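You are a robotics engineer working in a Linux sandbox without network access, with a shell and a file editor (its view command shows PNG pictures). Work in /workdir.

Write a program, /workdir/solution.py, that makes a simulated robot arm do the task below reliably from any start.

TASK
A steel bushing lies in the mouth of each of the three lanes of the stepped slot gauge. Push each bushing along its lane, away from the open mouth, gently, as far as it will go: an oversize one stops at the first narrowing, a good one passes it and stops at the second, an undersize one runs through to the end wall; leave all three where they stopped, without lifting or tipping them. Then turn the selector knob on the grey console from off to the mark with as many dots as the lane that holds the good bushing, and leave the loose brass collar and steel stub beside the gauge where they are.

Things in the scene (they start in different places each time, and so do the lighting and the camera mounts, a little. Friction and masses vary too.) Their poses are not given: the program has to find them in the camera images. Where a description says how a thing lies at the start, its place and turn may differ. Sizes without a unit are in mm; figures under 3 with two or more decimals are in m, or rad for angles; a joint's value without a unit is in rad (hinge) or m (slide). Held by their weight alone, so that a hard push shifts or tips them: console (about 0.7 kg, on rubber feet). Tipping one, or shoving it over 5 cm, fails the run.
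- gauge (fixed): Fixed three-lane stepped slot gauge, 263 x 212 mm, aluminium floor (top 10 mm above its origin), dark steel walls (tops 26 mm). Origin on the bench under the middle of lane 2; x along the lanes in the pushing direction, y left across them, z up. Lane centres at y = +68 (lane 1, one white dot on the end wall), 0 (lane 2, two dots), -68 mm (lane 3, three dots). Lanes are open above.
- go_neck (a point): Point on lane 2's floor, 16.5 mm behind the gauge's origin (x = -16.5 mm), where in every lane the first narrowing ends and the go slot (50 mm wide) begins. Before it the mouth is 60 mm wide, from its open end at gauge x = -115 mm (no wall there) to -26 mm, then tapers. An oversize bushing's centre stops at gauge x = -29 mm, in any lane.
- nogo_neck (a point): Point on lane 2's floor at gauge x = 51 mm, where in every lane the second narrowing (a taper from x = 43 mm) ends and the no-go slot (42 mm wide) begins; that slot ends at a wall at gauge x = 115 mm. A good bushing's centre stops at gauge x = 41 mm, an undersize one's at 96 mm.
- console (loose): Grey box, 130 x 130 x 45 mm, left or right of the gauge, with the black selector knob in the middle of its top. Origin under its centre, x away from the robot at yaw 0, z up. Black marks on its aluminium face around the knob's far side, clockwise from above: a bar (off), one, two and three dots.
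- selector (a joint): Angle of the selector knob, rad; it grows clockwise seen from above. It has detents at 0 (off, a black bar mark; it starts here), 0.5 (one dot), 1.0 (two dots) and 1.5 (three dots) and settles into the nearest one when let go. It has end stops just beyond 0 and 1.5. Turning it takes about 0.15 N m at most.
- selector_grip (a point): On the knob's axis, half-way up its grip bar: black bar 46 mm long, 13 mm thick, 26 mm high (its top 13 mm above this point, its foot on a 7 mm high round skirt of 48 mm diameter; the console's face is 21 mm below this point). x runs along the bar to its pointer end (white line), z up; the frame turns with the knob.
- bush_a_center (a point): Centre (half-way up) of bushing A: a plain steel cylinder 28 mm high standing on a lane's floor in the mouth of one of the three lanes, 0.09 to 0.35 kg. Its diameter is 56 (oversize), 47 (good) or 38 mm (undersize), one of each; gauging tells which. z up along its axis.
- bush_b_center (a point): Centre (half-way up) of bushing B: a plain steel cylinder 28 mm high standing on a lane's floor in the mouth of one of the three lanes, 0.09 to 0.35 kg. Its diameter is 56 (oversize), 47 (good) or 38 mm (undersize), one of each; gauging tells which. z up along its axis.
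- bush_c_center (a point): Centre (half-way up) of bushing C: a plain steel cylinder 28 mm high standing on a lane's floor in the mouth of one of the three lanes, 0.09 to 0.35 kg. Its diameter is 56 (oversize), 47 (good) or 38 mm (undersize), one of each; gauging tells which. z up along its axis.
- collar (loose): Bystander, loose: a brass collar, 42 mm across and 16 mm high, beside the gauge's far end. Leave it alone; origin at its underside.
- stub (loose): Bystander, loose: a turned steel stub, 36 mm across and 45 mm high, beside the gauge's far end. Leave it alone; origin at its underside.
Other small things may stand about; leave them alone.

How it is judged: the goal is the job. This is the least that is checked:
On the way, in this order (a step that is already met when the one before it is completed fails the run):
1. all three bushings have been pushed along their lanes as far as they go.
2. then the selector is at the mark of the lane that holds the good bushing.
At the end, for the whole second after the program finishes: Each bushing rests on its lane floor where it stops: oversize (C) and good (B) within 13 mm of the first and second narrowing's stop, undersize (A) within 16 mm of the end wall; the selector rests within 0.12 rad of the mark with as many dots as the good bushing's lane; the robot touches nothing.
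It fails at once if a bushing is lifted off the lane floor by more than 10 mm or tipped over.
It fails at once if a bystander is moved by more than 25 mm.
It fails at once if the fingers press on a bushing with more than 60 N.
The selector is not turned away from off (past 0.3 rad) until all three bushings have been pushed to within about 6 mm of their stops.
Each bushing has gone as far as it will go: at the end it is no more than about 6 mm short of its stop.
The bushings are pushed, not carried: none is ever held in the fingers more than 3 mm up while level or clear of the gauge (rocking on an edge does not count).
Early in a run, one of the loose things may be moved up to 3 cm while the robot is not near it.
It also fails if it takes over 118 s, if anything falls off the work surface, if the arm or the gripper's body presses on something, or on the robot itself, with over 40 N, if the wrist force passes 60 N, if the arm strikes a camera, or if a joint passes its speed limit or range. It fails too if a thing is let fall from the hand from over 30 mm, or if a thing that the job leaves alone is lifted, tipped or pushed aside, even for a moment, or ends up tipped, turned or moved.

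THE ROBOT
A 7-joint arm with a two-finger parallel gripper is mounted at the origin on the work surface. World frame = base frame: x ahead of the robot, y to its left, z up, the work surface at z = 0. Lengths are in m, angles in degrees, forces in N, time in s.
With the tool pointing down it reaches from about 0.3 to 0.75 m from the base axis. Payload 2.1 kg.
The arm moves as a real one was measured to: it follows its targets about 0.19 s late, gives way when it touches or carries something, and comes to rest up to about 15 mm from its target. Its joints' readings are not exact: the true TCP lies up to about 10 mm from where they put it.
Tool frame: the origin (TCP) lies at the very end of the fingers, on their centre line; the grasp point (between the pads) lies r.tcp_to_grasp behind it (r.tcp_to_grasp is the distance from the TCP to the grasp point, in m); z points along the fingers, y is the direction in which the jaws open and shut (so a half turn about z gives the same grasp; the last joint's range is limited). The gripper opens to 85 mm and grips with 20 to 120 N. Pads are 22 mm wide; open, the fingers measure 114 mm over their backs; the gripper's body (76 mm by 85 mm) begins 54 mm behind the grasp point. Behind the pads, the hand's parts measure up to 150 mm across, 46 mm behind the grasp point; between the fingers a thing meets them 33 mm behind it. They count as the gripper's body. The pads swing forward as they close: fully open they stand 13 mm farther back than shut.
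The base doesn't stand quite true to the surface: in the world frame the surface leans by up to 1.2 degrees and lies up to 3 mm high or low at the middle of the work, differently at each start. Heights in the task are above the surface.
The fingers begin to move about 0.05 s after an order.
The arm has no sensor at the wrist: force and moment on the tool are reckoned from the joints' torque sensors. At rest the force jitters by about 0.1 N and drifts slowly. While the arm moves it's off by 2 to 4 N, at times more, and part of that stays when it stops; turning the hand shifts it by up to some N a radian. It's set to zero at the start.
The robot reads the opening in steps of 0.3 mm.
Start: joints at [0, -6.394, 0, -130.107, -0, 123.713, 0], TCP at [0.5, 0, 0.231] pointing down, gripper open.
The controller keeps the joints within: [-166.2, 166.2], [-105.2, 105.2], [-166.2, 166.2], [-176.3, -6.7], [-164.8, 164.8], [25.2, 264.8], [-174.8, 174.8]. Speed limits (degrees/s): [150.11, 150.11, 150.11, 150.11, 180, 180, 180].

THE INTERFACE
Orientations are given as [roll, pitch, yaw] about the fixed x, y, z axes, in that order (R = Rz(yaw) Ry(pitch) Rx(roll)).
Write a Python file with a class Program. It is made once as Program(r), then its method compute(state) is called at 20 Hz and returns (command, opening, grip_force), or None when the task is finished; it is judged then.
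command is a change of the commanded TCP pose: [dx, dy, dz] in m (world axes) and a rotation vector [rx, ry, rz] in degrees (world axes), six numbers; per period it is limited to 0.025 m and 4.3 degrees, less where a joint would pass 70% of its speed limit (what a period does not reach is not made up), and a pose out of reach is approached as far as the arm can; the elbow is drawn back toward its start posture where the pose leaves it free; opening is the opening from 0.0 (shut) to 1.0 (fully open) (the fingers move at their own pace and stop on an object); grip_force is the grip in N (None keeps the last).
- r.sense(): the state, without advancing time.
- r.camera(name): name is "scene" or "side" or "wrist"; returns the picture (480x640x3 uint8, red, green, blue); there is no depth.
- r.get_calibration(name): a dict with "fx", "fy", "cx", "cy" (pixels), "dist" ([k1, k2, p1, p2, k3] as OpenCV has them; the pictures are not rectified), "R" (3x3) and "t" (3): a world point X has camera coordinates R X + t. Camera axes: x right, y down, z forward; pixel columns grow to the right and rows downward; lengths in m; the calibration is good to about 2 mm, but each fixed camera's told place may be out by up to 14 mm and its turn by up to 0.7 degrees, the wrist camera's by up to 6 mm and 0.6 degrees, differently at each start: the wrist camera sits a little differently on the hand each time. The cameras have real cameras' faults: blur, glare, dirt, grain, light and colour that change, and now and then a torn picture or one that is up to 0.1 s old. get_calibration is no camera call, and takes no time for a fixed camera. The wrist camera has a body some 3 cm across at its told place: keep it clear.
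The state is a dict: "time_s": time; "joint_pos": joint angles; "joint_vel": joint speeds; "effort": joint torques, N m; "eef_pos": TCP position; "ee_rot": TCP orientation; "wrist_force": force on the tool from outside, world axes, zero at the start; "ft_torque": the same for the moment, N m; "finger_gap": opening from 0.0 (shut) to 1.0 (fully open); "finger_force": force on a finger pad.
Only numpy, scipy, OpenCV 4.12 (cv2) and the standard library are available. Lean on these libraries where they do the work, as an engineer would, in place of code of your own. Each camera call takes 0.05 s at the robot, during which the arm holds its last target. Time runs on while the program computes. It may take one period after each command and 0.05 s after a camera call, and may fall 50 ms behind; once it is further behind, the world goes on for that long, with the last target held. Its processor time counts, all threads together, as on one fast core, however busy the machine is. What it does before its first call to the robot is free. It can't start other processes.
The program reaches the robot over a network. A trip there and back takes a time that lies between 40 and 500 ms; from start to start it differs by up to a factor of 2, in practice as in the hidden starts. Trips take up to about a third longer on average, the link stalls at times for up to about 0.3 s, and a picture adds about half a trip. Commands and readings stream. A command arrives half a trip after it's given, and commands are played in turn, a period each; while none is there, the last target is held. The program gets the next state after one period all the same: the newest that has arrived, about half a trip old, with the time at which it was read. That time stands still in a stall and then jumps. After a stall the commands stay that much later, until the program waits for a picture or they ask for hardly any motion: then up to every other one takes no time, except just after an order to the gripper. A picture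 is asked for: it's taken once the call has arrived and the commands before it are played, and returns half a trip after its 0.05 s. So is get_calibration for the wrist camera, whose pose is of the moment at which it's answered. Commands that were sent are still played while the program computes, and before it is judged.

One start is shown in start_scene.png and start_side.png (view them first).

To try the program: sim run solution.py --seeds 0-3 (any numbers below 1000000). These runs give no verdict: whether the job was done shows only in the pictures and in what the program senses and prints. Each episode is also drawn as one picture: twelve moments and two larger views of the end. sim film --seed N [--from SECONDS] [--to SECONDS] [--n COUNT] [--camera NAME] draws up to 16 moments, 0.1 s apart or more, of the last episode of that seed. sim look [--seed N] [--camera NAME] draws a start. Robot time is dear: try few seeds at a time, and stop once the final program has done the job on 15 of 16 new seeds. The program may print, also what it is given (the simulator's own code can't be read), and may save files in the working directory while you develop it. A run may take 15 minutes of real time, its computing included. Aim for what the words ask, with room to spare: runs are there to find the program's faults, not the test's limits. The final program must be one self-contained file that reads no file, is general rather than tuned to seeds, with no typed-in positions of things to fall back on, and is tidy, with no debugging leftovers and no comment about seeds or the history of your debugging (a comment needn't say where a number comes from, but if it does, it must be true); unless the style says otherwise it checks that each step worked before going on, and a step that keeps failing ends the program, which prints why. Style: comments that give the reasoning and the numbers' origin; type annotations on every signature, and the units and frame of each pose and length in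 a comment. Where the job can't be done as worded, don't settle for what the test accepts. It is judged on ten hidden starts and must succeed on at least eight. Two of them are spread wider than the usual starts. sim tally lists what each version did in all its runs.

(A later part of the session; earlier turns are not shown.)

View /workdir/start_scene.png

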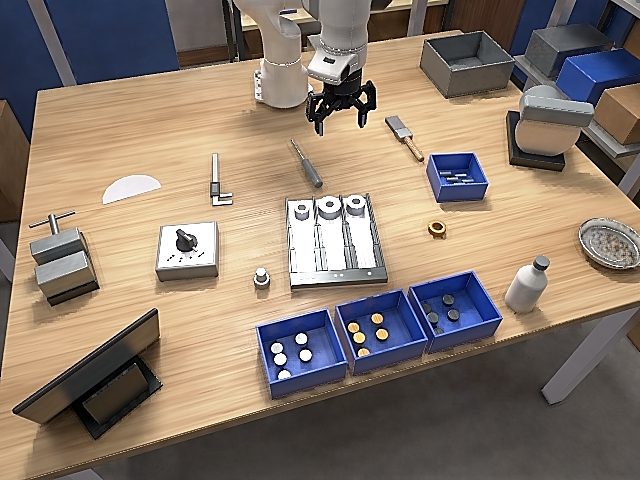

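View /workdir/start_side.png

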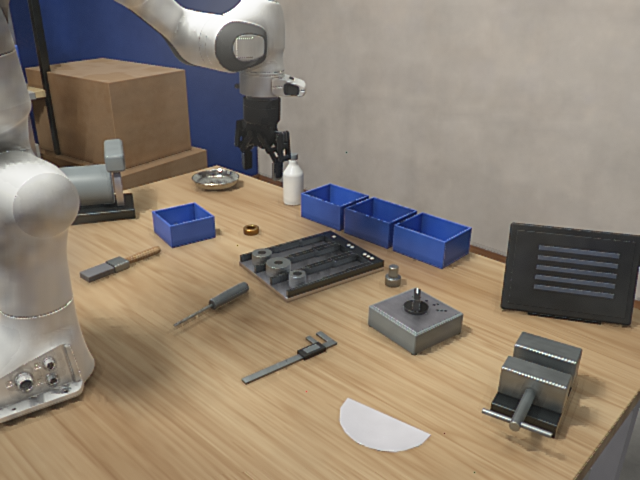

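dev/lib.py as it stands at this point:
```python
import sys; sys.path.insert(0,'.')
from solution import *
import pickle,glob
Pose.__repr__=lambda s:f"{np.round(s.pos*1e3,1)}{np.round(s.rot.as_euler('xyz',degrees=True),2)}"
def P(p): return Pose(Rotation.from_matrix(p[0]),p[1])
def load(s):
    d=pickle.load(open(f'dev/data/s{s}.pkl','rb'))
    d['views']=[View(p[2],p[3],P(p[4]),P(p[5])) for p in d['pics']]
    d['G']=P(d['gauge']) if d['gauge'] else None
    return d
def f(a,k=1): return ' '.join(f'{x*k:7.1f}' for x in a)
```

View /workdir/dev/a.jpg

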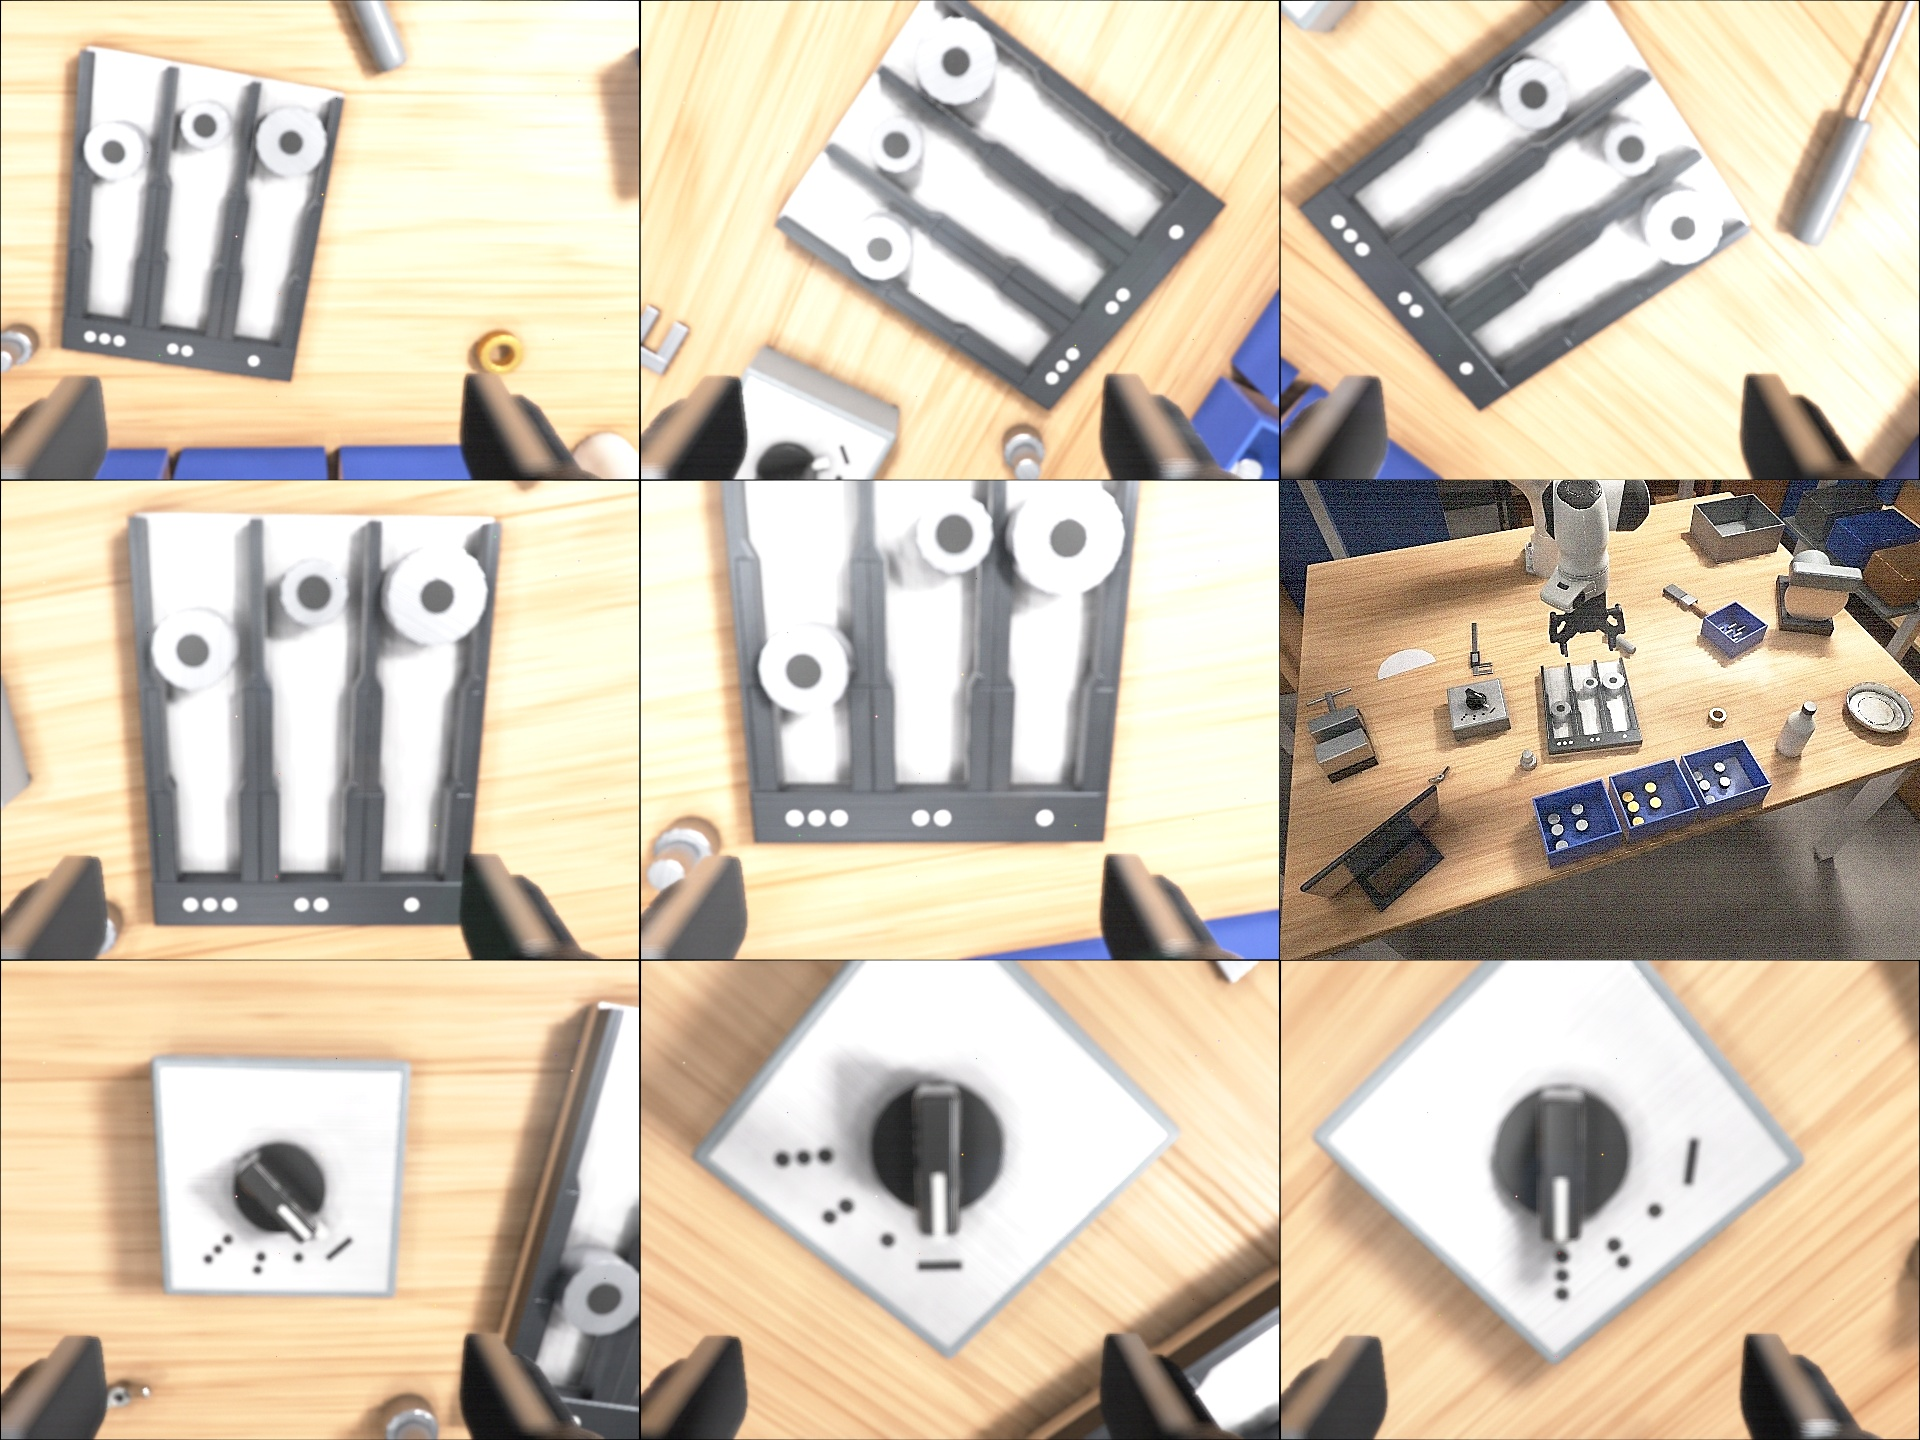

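```bash
cd /workdir; cat > dev/c1.py <<'E'
from lib import *
for s in (0,1):
    d=load(s); V=d['views'][:4]
    S=[find_gauge(v,v.carrier.pos+(.1,0,0),.3) for v in V]; B=[find_bores(x.view,x.pose) for x in S]
    px=[np.r_[x.pixels,x.view.project(x.pose,b)] for x,b in zip(S,B)]
    for v,x,p in zip(V,S,d['pics']):
        pre=[l[0] for l in d['log'] if l[0]['time_s']<p[1]-.05][-1]
        print(v.carrier,x.pose,refine(x,(0,0,1)),'before',f(pre['eef_pos'],1e3),np.round(pre['ee_rot'],2))
    for name,sl in (('none',[1e-9]*6),('yaw',[1e-9]*5+[.02]),('all',[.0005]*3+[.001,.001,.01]),('trans',[.002]*3+[1e-9]*3),('tilt',[1e-9]*3+[.005,.005,1e-9])):
        sp=np.r_[[.004]*3,np.radians([.35]*3),[.05]*3,np.radians([1,1,10]),[.05]*6,sl*4]
        def mis(x):
            c=x*sp; m=V[0].mount.nudged(c[:6]); G=S[-1].pose.nudged(c[6:12]); b=B[-1]+np.c_[c[12:18].reshape(3,2),np.zeros(3)]
            return np.concatenate([replace(v,mount=m,carrier=v.carrier.nudged(c[18+6*i:24+6*i])).project(G,np.r_[S[i].marks,b])-px[i] for i,v in enumerate(V)]).ravel()
        r=least_squares(lambda x:np.r_[mis(x)/.3,x],np.zeros(len(sp))); c=r.x*sp
        print(name,'rms',np.sqrt(np.mean(mis(r.x)**2)).round(2),'mount',f(V[0].mount.rot.apply(c[:3]),1e3),np.degrees(c[3:6]).round(2),S[-1].pose.nudged(c[6:12]))
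        print('    ',(c[18:].reshape(4,6)*np.r_[[1e3]*3,[57.3]*3]).round(2).tolist())
E
python3 dev/c1.py
cat > dev/fr.py <<'E'
from lib import *
DH=[(0,.333,0),(0,0,-90),(0,.316,90),(.0825,0,90),(-.0825,.384,-90),(0,0,90),(.088,0,90)]
def jac(q,p):
    T=WORLD; J=[]
    for (a,d,al),x in zip(DH,q):
        R=Rotation.from_euler('XZ',(al,x),degrees=True); T=T*Pose(R,np.array([a,0,0])+R.apply([0,0,d])); z=T.rot.apply([0,0,1]); J.append(np.r_[np.cross(z,p-T.pos),z])
    return np.array(J).T,T
if __name__=='__main__':
  d=load(0); L=d['log']; R=hand_down((0,0,0),d['G'].yaw,np.radians(3)).rot
  print(jac(L[0][0]['joint_pos'],0)[1])
  for i in range(0,len(L),5):
    st=L[i][0]
    if 13.5<st['time_s']<17.5 or 20.8<st['time_s']<26.5 or 31<st['time_s']<36.5:
        J,_=jac(st['joint_pos'],st['eef_pos']); c=L[i-8][1]+L[i-8][2]
        e=np.r_[c-st['eef_pos'],(R*Rotation.from_euler('xyz',st['ee_rot'],degrees=True).inv()).as_rotvec()]
        dq=np.linalg.pinv(J)@e; K=np.diag([40,30,50,25,35,25,10])+J.T@np.diag([400]*3+[15]*3)@J
        print(f"{st['time_s']:.1f}",f(st['joint_vel']),'|',' '.join(f'{x:6.2f}' for x in K@dq),'|',' '.join(f'{x:6.2f}' for x in np.degrees(dq)))
E
python3 dev/fr.py
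```

```text
[518.6   0.  395.8][-180.     -0.83    0.  ] [575.8 -95.5   0. ][ 0.    0.   -9.52] [568.7 -91.3  14.2][ 0.    0.   -9.51] before   518.3    -0.0   395.2 [-180.     -0.76    0.  ]
[532.6 -85.6 329.4][179.2    0.69 -63.93] [567.8 -94.9   0. ][ 0.    0.   -9.49] [564.3 -92.6   8.5][ 0.    0.   -9.47] before   532.6   -85.3   329.4 [179.21   0.69 -63.87]
[533.4 -85.8 329.6][-179.22    0.44   44.73] [570.5 -85.3   0. ][ 0.    0.   -9.44] [566.4 -85.4   8.4][ 0.    0.   -9.43] before   533.4   -85.8   329.6 [-179.22    0.44   44.68]
[542.9 -89.3 249.8][179.97   0.88  -8.91] [572.6 -87.    0. ][ 0.    0.   -8.89] [567.6 -85.6   8.2][ 0.   0.  -8.9] before   542.9   -89.3   249.8 [179.96   0.88  -8.87]
none rms 1.08 mount    -0.3    20.2   -12.4 [0.59 2.28 0.98] [562.9 -87.9  19.3][  0.42  -0.02 -10.42]
     [[0.0, -0.0, -0.0, -0.0, 0.0, 0.0], [0.0, -0.0, 0.0, 0.0, -0.0, -0.0], [-0.0, -0.0, -0.0, -0.0, -0.0, 0.0], [0.0, 0.0, -0.0, 0.0, -0.0, 0.0]]
yaw rms 0.88 mount    -0.1    16.9   -10.8 [0.56 1.9  0.95] [562.7 -88.4  20.3][  0.6    1.12 -10.77]
     [[-0.0, -0.0, 0.0, -0.0, 0.0, 0.22], [0.0, -0.0, -0.0, 0.0, -0.0, 0.21], [0.0, 0.0, -0.0, -0.0, -0.0, 0.46], [0.0, 0.0, 0.0, 0.0, 0.0, 1.03]]
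all rms 0.11 mount    -1.6     6.1    -0.6 [0.37 0.71 0.49] [563.5 -87.6   8.6][ -0.39   0.38 -10.27]
     [[-0.63, -1.27, 0.97, 0.14, -0.08, -0.13], [-0.05, -0.62, 0.33, 0.02, -0.02, 0.02], [0.59, -0.11, -0.79, -0.02, 0.06, 0.21], [0.04, 2.1, -0.54, -0.11, 0.03, 0.44]]
trans rms 0.32 mount    -2.9     2.5    -0.2 [0.19 0.34 0.16] [564.3 -87.4   6.2][ -1.09  -0.93 -10.05]
     [[-1.54, -3.04, 1.8, -0.0, -0.0, -0.0], [-0.41, -0.88, -0.81, -0.0, 0.0, 0.0], [0.82, 0.71, -0.06, 0.0, -0.0, -0.0], [0.41, 3.85, -0.97, -0.0, 0.0, 0.0]]
tilt rms 0.37 mount    -3.2     4.9     1.8 [0.28 0.76 0.2 ] [563.3 -84.    4.3][ -0.7   -0.45 -10.06]
     [[-0.0, 0.0, -0.0, 0.69, -0.21, 0.0], [-0.0, -0.0, 0.0, 0.08, -0.46, -0.0], [0.0, 0.0, -0.0, 0.2, 0.63, 0.0], [0.0, 0.0, -0.0, -0.36, 0.03, 0.0]]
[518.6   0.  395.8][180.    -0.83   0.  ] [525.5  62.4   0. ][ 0.    0.   13.36] [5.254e+02 6.250e+01 2.000e-01][ 0.    0.   13.33] before   518.3     0.0   395.2 [180.    -0.76   0.  ]
[486.9  50.5 327.6][178.5    0.38 -41.02] [524.2  64.4   0. ][ 0.   0.  13.6] [522.1  64.8   4.4][ 0.   0.  13.6] before   487.0    50.0   327.6 [178.39   0.26 -40.99]
[486.8  56.1 327.6][-1.7858e+02 -1.0000e-02  6.7470e+01] [529.5  72.7   0. ][ 0.    0.   13.64] [528.5  72.3   2.1][ 0.    0.   13.62] before   486.8    56.2   327.5 [-1.7858e+02 -1.0000e-02  6.7370e+01]
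[492.9  55.1 250.1][-179.97    0.87   14.02] [528.9  70.6   0. ][ 0.    0.   14.13] [526.6  70.3   3.4][ 0.    0.   14.12] before   492.9    55.1   250.1 [-179.96    0.87   14.06]
none rms 1.17 mount    -4.8    10.7     3.1 [-0.08  1.36  2.42] [523.4  69.8  -1.6][-0.46 -0.28 10.69]
     [[-0.0, -0.0, 0.0, -0.0, 0.0, -0.0], [0.0, 0.0, -0.0, 0.0, -0.0, 0.0], [-0.0, -0.0, -0.0, -0.0, 0.0, -0.0], [-0.0, 0.0, 0.0, 0.0, 0.0, -0.0]]
yaw rms 0.88 mount    -6.0     8.1     2.7 [-0.13  1.23  1.16] [523.6  69.   -3.8][-0.   -1.69 10.49]
     [[-0.0, -0.0, 0.0, -0.0, -0.0, 1.44], [0.0, 0.0, -0.0, 0.0, -0.0, 1.91], [0.0, -0.0, -0.0, -0.0, 0.0, 1.37], [-0.0, 0.0, -0.0, 0.0, 0.0, 2.36]]
all rms 0.09 mount    -4.4    -1.2     1.8 [-0.05  0.31  0.68] [522.2  70.9   1.2][-0.89  0.03 12.08]
     [[0.32, -1.67, -0.66, 0.15, 0.04, 0.1], [-0.19, -0.05, 1.04, -0.03, -0.04, 0.41], [0.18, -0.4, -0.57, 0.0, 0.04, 0.3], [-0.4, 2.11, 0.21, -0.11, -0.03, 0.7]]
trans rms 0.38 mount    -2.9    -1.7     0.2 [0.07 0.29 0.15] [521.9  71.5   3.8][-1.5   0.76 12.72]
     [[0.86, -3.6, -1.23, 0.0, -0.0, 0.0], [-0.33, 0.07, 0.94, -0.0, -0.0, 0.0], [-0.32, -0.36, -0.1, -0.0, 0.0, 0.0], [-0.92, 3.48, 0.43, 0.0, 0.0, 0.0]]
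tilt rms 0.39 mount    -2.9    -1.5     1.7 [0.15 0.56 0.18] [520.9  75.5   2.6][-1.56  0.93 12.52]
     [[-0.0, -0.0, -0.0, 0.73, 0.11, 0.0], [-0.0, -0.0, -0.0, -0.02, -0.53, -0.0], [0.0, -0.0, -0.0, 0.06, 0.61, 0.0], [-0.0, -0.0, 0.0, -0.41, -0.1, 0.0]]
[499.5   0.  510.7][ 1.8e+02  1.2e-01 -0.0e+00]
13.7    -0.0     0.0     0.0     0.0     0.0     0.0    -0.0 |  -0.13  -1.50   0.13   1.89   0.52   1.14   0.19 |  -0.15  -0.04   0.12   0.24   0.52   0.54   0.16
13.9    -0.0     0.0     0.1     0.3     0.0     0.0     0.1 |  -0.11  -1.66   0.14   2.22   0.52   1.18   0.19 |  -0.14   0.01   0.12   0.42   0.52   0.40   0.16
14.2    -0.0     0.0     0.1     1.2     0.0     0.0     0.1 |  -0.10  -1.54   0.14   2.33   0.51   1.00   0.20 |  -0.13   0.15   0.12   0.70   0.50   0.06   0.18
14.4     0.0    -0.0     0.1     1.1    -0.0    -0.0     0.1 |  -0.12  -1.17   0.12   2.10   0.50   0.69   0.20 |  -0.13   0.28   0.11   0.88   0.49  -0.27   0.18
14.7     0.0    -0.0     0.0     0.0    -0.0    -0.0     0.0 |  -0.13   0.38   0.12   1.23   0.50   0.52   0.20 |  -0.14   0.89   0.11   0.98   0.50   0.03   0.18
14.9    -0.0     3.0    -0.0     0.0    -0.0     0.0     0.0 |  -0.14   2.10   0.13   0.73   0.51   1.06   0.19 |  -0.15   1.80   0.13   1.06   0.51   1.19   0.16
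15.2     0.0     5.2    -0.0    -0.0    -0.0     4.8    -0.0 |  -0.16   1.74   0.17   1.20   0.53   1.49   0.19 |  -0.18   1.80   0.15   1.03   0.54   1.58   0.14
15.4    -0.0     4.6     0.0     0.2     0.0     4.0    -0.0 |  -0.18   0.77   0.18   1.89   0.54   1.54   0.19 |  -0.20   1.50   0.17   1.14   0.56   1.22   0.11
15.7    -0.0     1.2     0.0     1.1    -0.0     0.3    -0.1 |  -0.19  -0.18   0.18   2.46   0.55   1.57   0.18 |  -0.22   1.15   0.18   1.15   0.56   0.90   0.10
15.9    -0.0     1.1     0.0     0.9     0.0     0.2     0.0 |  -0.20   0.24   0.18   2.27   0.55   1.54   0.18 |  -0.23   1.34   0.19   1.21   0.57   0.98   0.10
16.2    -0.0     1.6     0.0     1.0    -0.0     0.5    -0.0 |  -0.20   0.30   0.20   2.20   0.55   1.52   0.18 |  -0.23   1.34   0.20   1.20   0.57   1.00   0.09
16.4     0.0     1.4     0.0     0.7     0.0     0.7     0.0 |  -0.20   0.28   0.22   2.11   0.56   1.50   0.18 |  -0.24   1.29   0.20   1.12   0.58   1.03   0.09
16.7     0.0     0.7     0.3     0.3    -0.0     0.5     0.2 |  -0.22   0.27   0.20   1.98   0.55   1.46   0.18 |  -0.25   1.22   0.20   1.02   0.58   1.05   0.08
16.9    -0.0     0.6     0.1     0.0     0.0     0.8     0.1 |  -0.33   0.63   0.07   1.67   0.54   1.40   0.18 |  -0.26   1.30   0.19   0.96   0.56   1.16   0.07
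17.2     0.0     1.4     0.0    -0.0    -0.1     1.2     0.0 |  -0.45   0.80  -0.06   1.45   0.52   1.34   0.18 |  -0.28   1.29   0.17   0.88   0.55   1.21   0.05
17.4     0.0     1.0     0.0     0.0    -0.0     1.0     0.1 |  -0.53   0.77  -0.13   1.34   0.52   1.31   0.18 |  -0.31   1.22   0.17   0.78   0.55   1.24   0.03
20.9     2.8   -12.0    -0.0   -13.5    -0.4     2.8     3.5 |  -0.24  -1.75  -0.53  -0.93  -0.61   0.69   0.28 |   0.15  -1.87  -0.19  -2.07  -0.97   1.53   1.15
21.2     0.1    -0.0     0.1    -0.1    -0.1     0.2    -0.0 |  -0.36  -1.17  -0.60   0.32  -0.63   0.97   0.24 |   0.07  -0.74  -0.19  -0.91  -0.98   1.26   1.01
21.4    -0.0    -0.0    -0.0     0.0     0.0    -0.0     0.0 |  -0.36  -1.15  -0.60   0.29  -0.63   0.95   0.24 |   0.07  -0.74  -0.19  -0.91  -0.98   1.24   1.01
21.7     0.0     0.0     0.0    -0.1    -0.1     0.1     0.1 |  -0.27  -1.05  -0.50  -0.00  -0.63   0.89   0.25 |   0.10  -0.81  -0.17  -1.06  -0.99   1.33   1.06
21.9     0.0    -0.0    -0.0    -0.9    -0.0     0.7     0.2 |  -0.12  -1.09  -0.34  -0.14  -0.62   0.86   0.26 |   0.14  -0.92  -0.13  -1.18  -0.99   1.36   1.14
22.1     0.2     0.0     0.0    -0.9     0.0     0.7     0.2 |   0.01  -1.19  -0.22  -0.18  -0.62   0.84   0.26 |   0.18  -1.03  -0.10  -1.25  -1.00   1.35   1.19
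22.4     0.6     0.0    -0.1    -2.4    -0.0     3.3     0.5 |  -0.07   0.34  -0.33  -0.83  -0.71   1.01   0.27 |   0.17  -0.02  -0.15  -1.13  -1.14   2.16   1.25
22.7     0.5    -0.0    -0.4    -2.1     0.0     3.1     0.4 |  -0.05   2.12  -0.36  -1.24  -0.83   1.24   0.29 |   0.18   1.34  -0.19  -0.71  -1.32   2.98   1.37
22.9     0.8     3.8    -0.5    -1.4    -0.5     5.6     0.8 |  -0.06   3.50  -0.44  -1.39  -0.91   1.37   0.29 |   0.19   2.49  -0.26  -0.23  -1.45   3.45   1.41
23.2     0.7     6.3    -0.8     0.0    -0.5     6.1     0.4 |  -0.12   3.26  -0.67  -0.62  -0.94   1.50   0.28 |   0.25   2.68  -0.40   0.20  -1.50   3.21   1.39
23.4     0.6     5.9    -0.8     0.0    -0.4     5.9     0.2 |  -0.07   2.92  -0.82   0.29  -0.96   1.65   0.28 |   0.35   2.85  -0.53   0.67  -1.53   2.92   1.40
23.7     0.5     4.8    -0.6     0.1    -0.1     4.3     0.1 |  -0.05   0.45  -0.92   2.24  -0.88   1.57   0.26 |   0.42   1.69  -0.60   1.10  -1.41   1.33   1.28
23.9     0.3     0.7    -0.4     1.6    -0.0     0.0     0.0 |  -0.14  -0.03  -1.04   3.58  -0.87   1.89   0.23 |   0.42   1.99  -0.65   1.78  -1.38   0.99   1.17
24.1     0.2     0.9    -0.4     1.9     0.0    -0.0    -0.0 |  -0.39   0.62  -1.32   5.35  -0.90   2.41   0.20 |   0.33   3.46  -0.72   3.22  -1.41   0.87   1.02
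24.4     0.0     6.3    -0.6     6.7    -0.0     0.0     0.0 |  -0.33   0.44  -1.27   5.19  -0.87   2.12   0.11 |   0.35   3.16  -0.70   3.19  -1.30   0.45   0.78
24.7    -0.0     4.7    -0.5     5.6     0.0     0.1     0.0 |  -0.33   0.31  -1.26   4.90  -0.84   1.77   0.03 |   0.34   2.84  -0.68   3.12  -1.19   0.02   0.55
24.9    -0.0     4.2    -0.8     5.6    -0.0    -0.0    -0.0 |  -0.34   0.24  -1.18   5.45  -0.81   1.61  -0.05 |   0.29   3.01  -0.62   3.64  -1.09  -0.59   0.32
25.2     0.0     4.4    -0.5     6.1     0.0     0.0     0.0 |  -0.36   0.11  -1.08   4.98  -0.77   0.97  -0.14 |   0.21   2.59  -0.52   3.61  -0.95  -1.40   0.03
25.4    -0.0     3.7    -0.5     6.4     0.0    -2.3     0.0 |  -0.37   0.22  -0.98   3.70  -0.73   0.22  -0.20 |   0.15   1.96  -0.44   3.06  -0.85  -1.85  -0.15
25.6     0.0     1.9    -0.2     3.6    -0.0    -1.6     0.0 |  -0.35   0.14  -0.87   2.42  -0.71  -0.16  -0.24 |   0.11   1.25  -0.38   2.19  -0.78  -1.71  -0.27
25.9    -0.0     0.6    -0.1     1.4     0.0    -1.2    -0.0 |  -0.46  -0.26  -0.92   2.44  -0.69  -0.14  -0.27 |   0.04   0.96  -0.35   2.02  -0.74  -1.74  -0.38
26.2    -0.0     0.2    -0.3     1.0     0.0    -1.6    -0.0 |  -0.58  -0.77  -0.97   2.86  -0.68   0.06  -0.31 |  -0.04   0.80  -0.31   2.00  -0.69  -1.72  -0.51
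26.4     0.0     0.5    -0.5     1.3     0.0    -1.4    -0.2 |  -0.54  -1.28  -0.83   3.35  -0.66   0.26  -0.35 |  -0.08   0.68  -0.25   2.06  -0.63  -1.74  -0.64
31.1    -4.5    -5.7    -0.2    -5.4    -0.1    -0.1    -4.9 |   0.12  -1.79   0.42  -0.35   0.50   0.62  -0.43 |  -0.22  -1.63   0.14  -1.57   0.94   1.06  -1.54
31.4     0.0     0.0     0.0    -0.0     0.0     0.0     0.0 |   0.36  -1.33   0.62   0.10   0.54   0.77  -0.38 |  -0.12  -1.00   0.18  -1.04   0.95   1.04  -1.34
31.7     0.0     0.0     0.3    -0.0     0.0    -0.0    -0.0 |   0.29  -1.35   0.55   0.14   0.54   0.78  -0.37 |  -0.14  -1.00   0.16  -1.03   0.94   1.04  -1.34
31.8     0.0     0.0     0.3     0.0    -0.0    -0.0     0.0 |  -0.04  -0.97   0.21  -0.61   0.52   0.65  -0.38 |  -0.23  -1.07   0.09  -1.39   0.94   1.33  -1.47
32.2     0.0    -0.0     0.0    -1.3     0.0     0.9     0.0 |  -0.48  -0.81  -0.25  -1.05   0.50   0.65  -0.40 |  -0.35  -1.17  -0.02  -1.69   0.95   1.62  -1.65
32.4    -0.8    -0.0    -0.0    -1.7    -0.0     1.5    -0.7 |  -0.69  -0.97  -0.47  -0.97   0.49   0.69  -0.43 |  -0.43  -1.26  -0.07  -1.71   0.97   1.62  -1.80
32.7    -1.2    -0.3     0.2    -1.6     0.0     1.4    -1.0 |  -0.72  -1.10  -0.49  -0.83   0.50   0.71  -0.44 |  -0.44  -1.30  -0.07  -1.68   0.99   1.56  -1.85
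32.9    -1.2    -0.4     0.3    -1.3    -0.0     1.0    -0.9 |  -0.64  -0.95  -0.40  -0.52   0.53   0.86  -0.44 |  -0.42  -1.00  -0.05  -1.43   1.02   1.61  -1.83
33.1    -1.1     0.1     0.3    -0.8     0.0     1.5    -0.8 |  -0.47   1.18  -0.20  -1.24   0.62   1.23  -0.43 |  -0.37   0.51   0.02  -1.19   1.15   2.86  -1.81
33.4    -0.8     0.8     0.6    -2.6    -0.0     4.5    -0.4 |  -0.22   2.84   0.11  -1.03   0.73   1.43  -0.41 |  -0.30   2.10   0.13  -0.30   1.29   3.25  -1.73
33.7    -0.5     5.7     0.7    -0.0     0.0     5.8     0.0 |  -0.08   3.59   0.37  -0.62   0.82   1.58  -0.39 |  -0.30   2.98   0.26   0.32   1.41   3.36  -1.68
33.9    -0.4     6.3     0.8    -0.0    -0.0     6.2     0.0 |  -0.02   3.34   0.62   0.40   0.90   1.78  -0.35 |  -0.36   3.28   0.41   0.89   1.49   3.09  -1.59
34.2    -0.1     5.9     0.7     0.5     0.1     5.4    -0.0 |  -0.09   1.95   0.73   2.09   0.94   1.88  -0.29 |  -0.46   2.93   0.54   1.53   1.51   2.10  -1.45
34.4     0.0     5.3     0.6     2.7     0.0     2.1     0.0 |  -0.14   0.07   0.77   3.43   0.93   1.82  -0.23 |  -0.51   1.98   0.59   1.75   1.45   0.95  -1.30
34.7    -0.0     1.2     0.4     2.3     0.0    -0.0     0.0 |  -0.30   0.41   0.68   4.34   0.97   2.09  -0.19 |  -0.58   2.73   0.61   2.49   1.48   0.90  -1.25
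34.9    -0.1     5.2     0.3     5.5    -0.0     0.0     0.0 |  -0.48   0.79   0.55   5.11   1.01   2.16  -0.17 |  -0.67   3.41   0.63   3.27   1.51   0.60  -1.27
35.2    -0.3     6.0     0.2     6.4     0.0     0.8     0.0 |  -0.64   0.31   0.51   5.46   1.01   2.04  -0.17 |  -0.78   3.14   0.68   3.42   1.49   0.11  -1.30
35.4    -0.5     5.0     0.2     6.3     0.1     0.0     0.0 |  -0.70   0.22   0.58   5.11   0.99   1.59  -0.19 |  -0.88   2.82   0.75   3.38   1.47  -0.44  -1.35
35.7    -0.5     4.8     0.2     6.3     0.0    -0.0     0.0 |  -0.76  -0.09   0.63   5.14   0.96   1.16  -0.21 |  -0.95   2.53   0.81   3.53   1.44  -1.21  -1.41
35.9    -0.4     4.1     0.1     6.1     0.0     0.0     0.0 |  -0.76  -0.35   0.71   4.98   0.93   0.57  -0.23 |  -1.00   2.17   0.86   3.65   1.41  -2.13  -1.44
36.1    -0.4     3.5     0.2     6.6     0.0    -3.1    -0.0 |  -0.72  -0.80   0.79   5.43   0.90   0.40  -0.25 |  -1.01   2.03   0.88   3.94   1.38  -2.74  -1.45
36.4    -0.5     3.0    -0.0     6.6     0.0    -4.1     0.0 |  -0.57  -1.15   0.92   5.55   0.87   0.41  -0.25 |  -0.97   1.84   0.88   3.90   1.33  -2.85  -1.41
```

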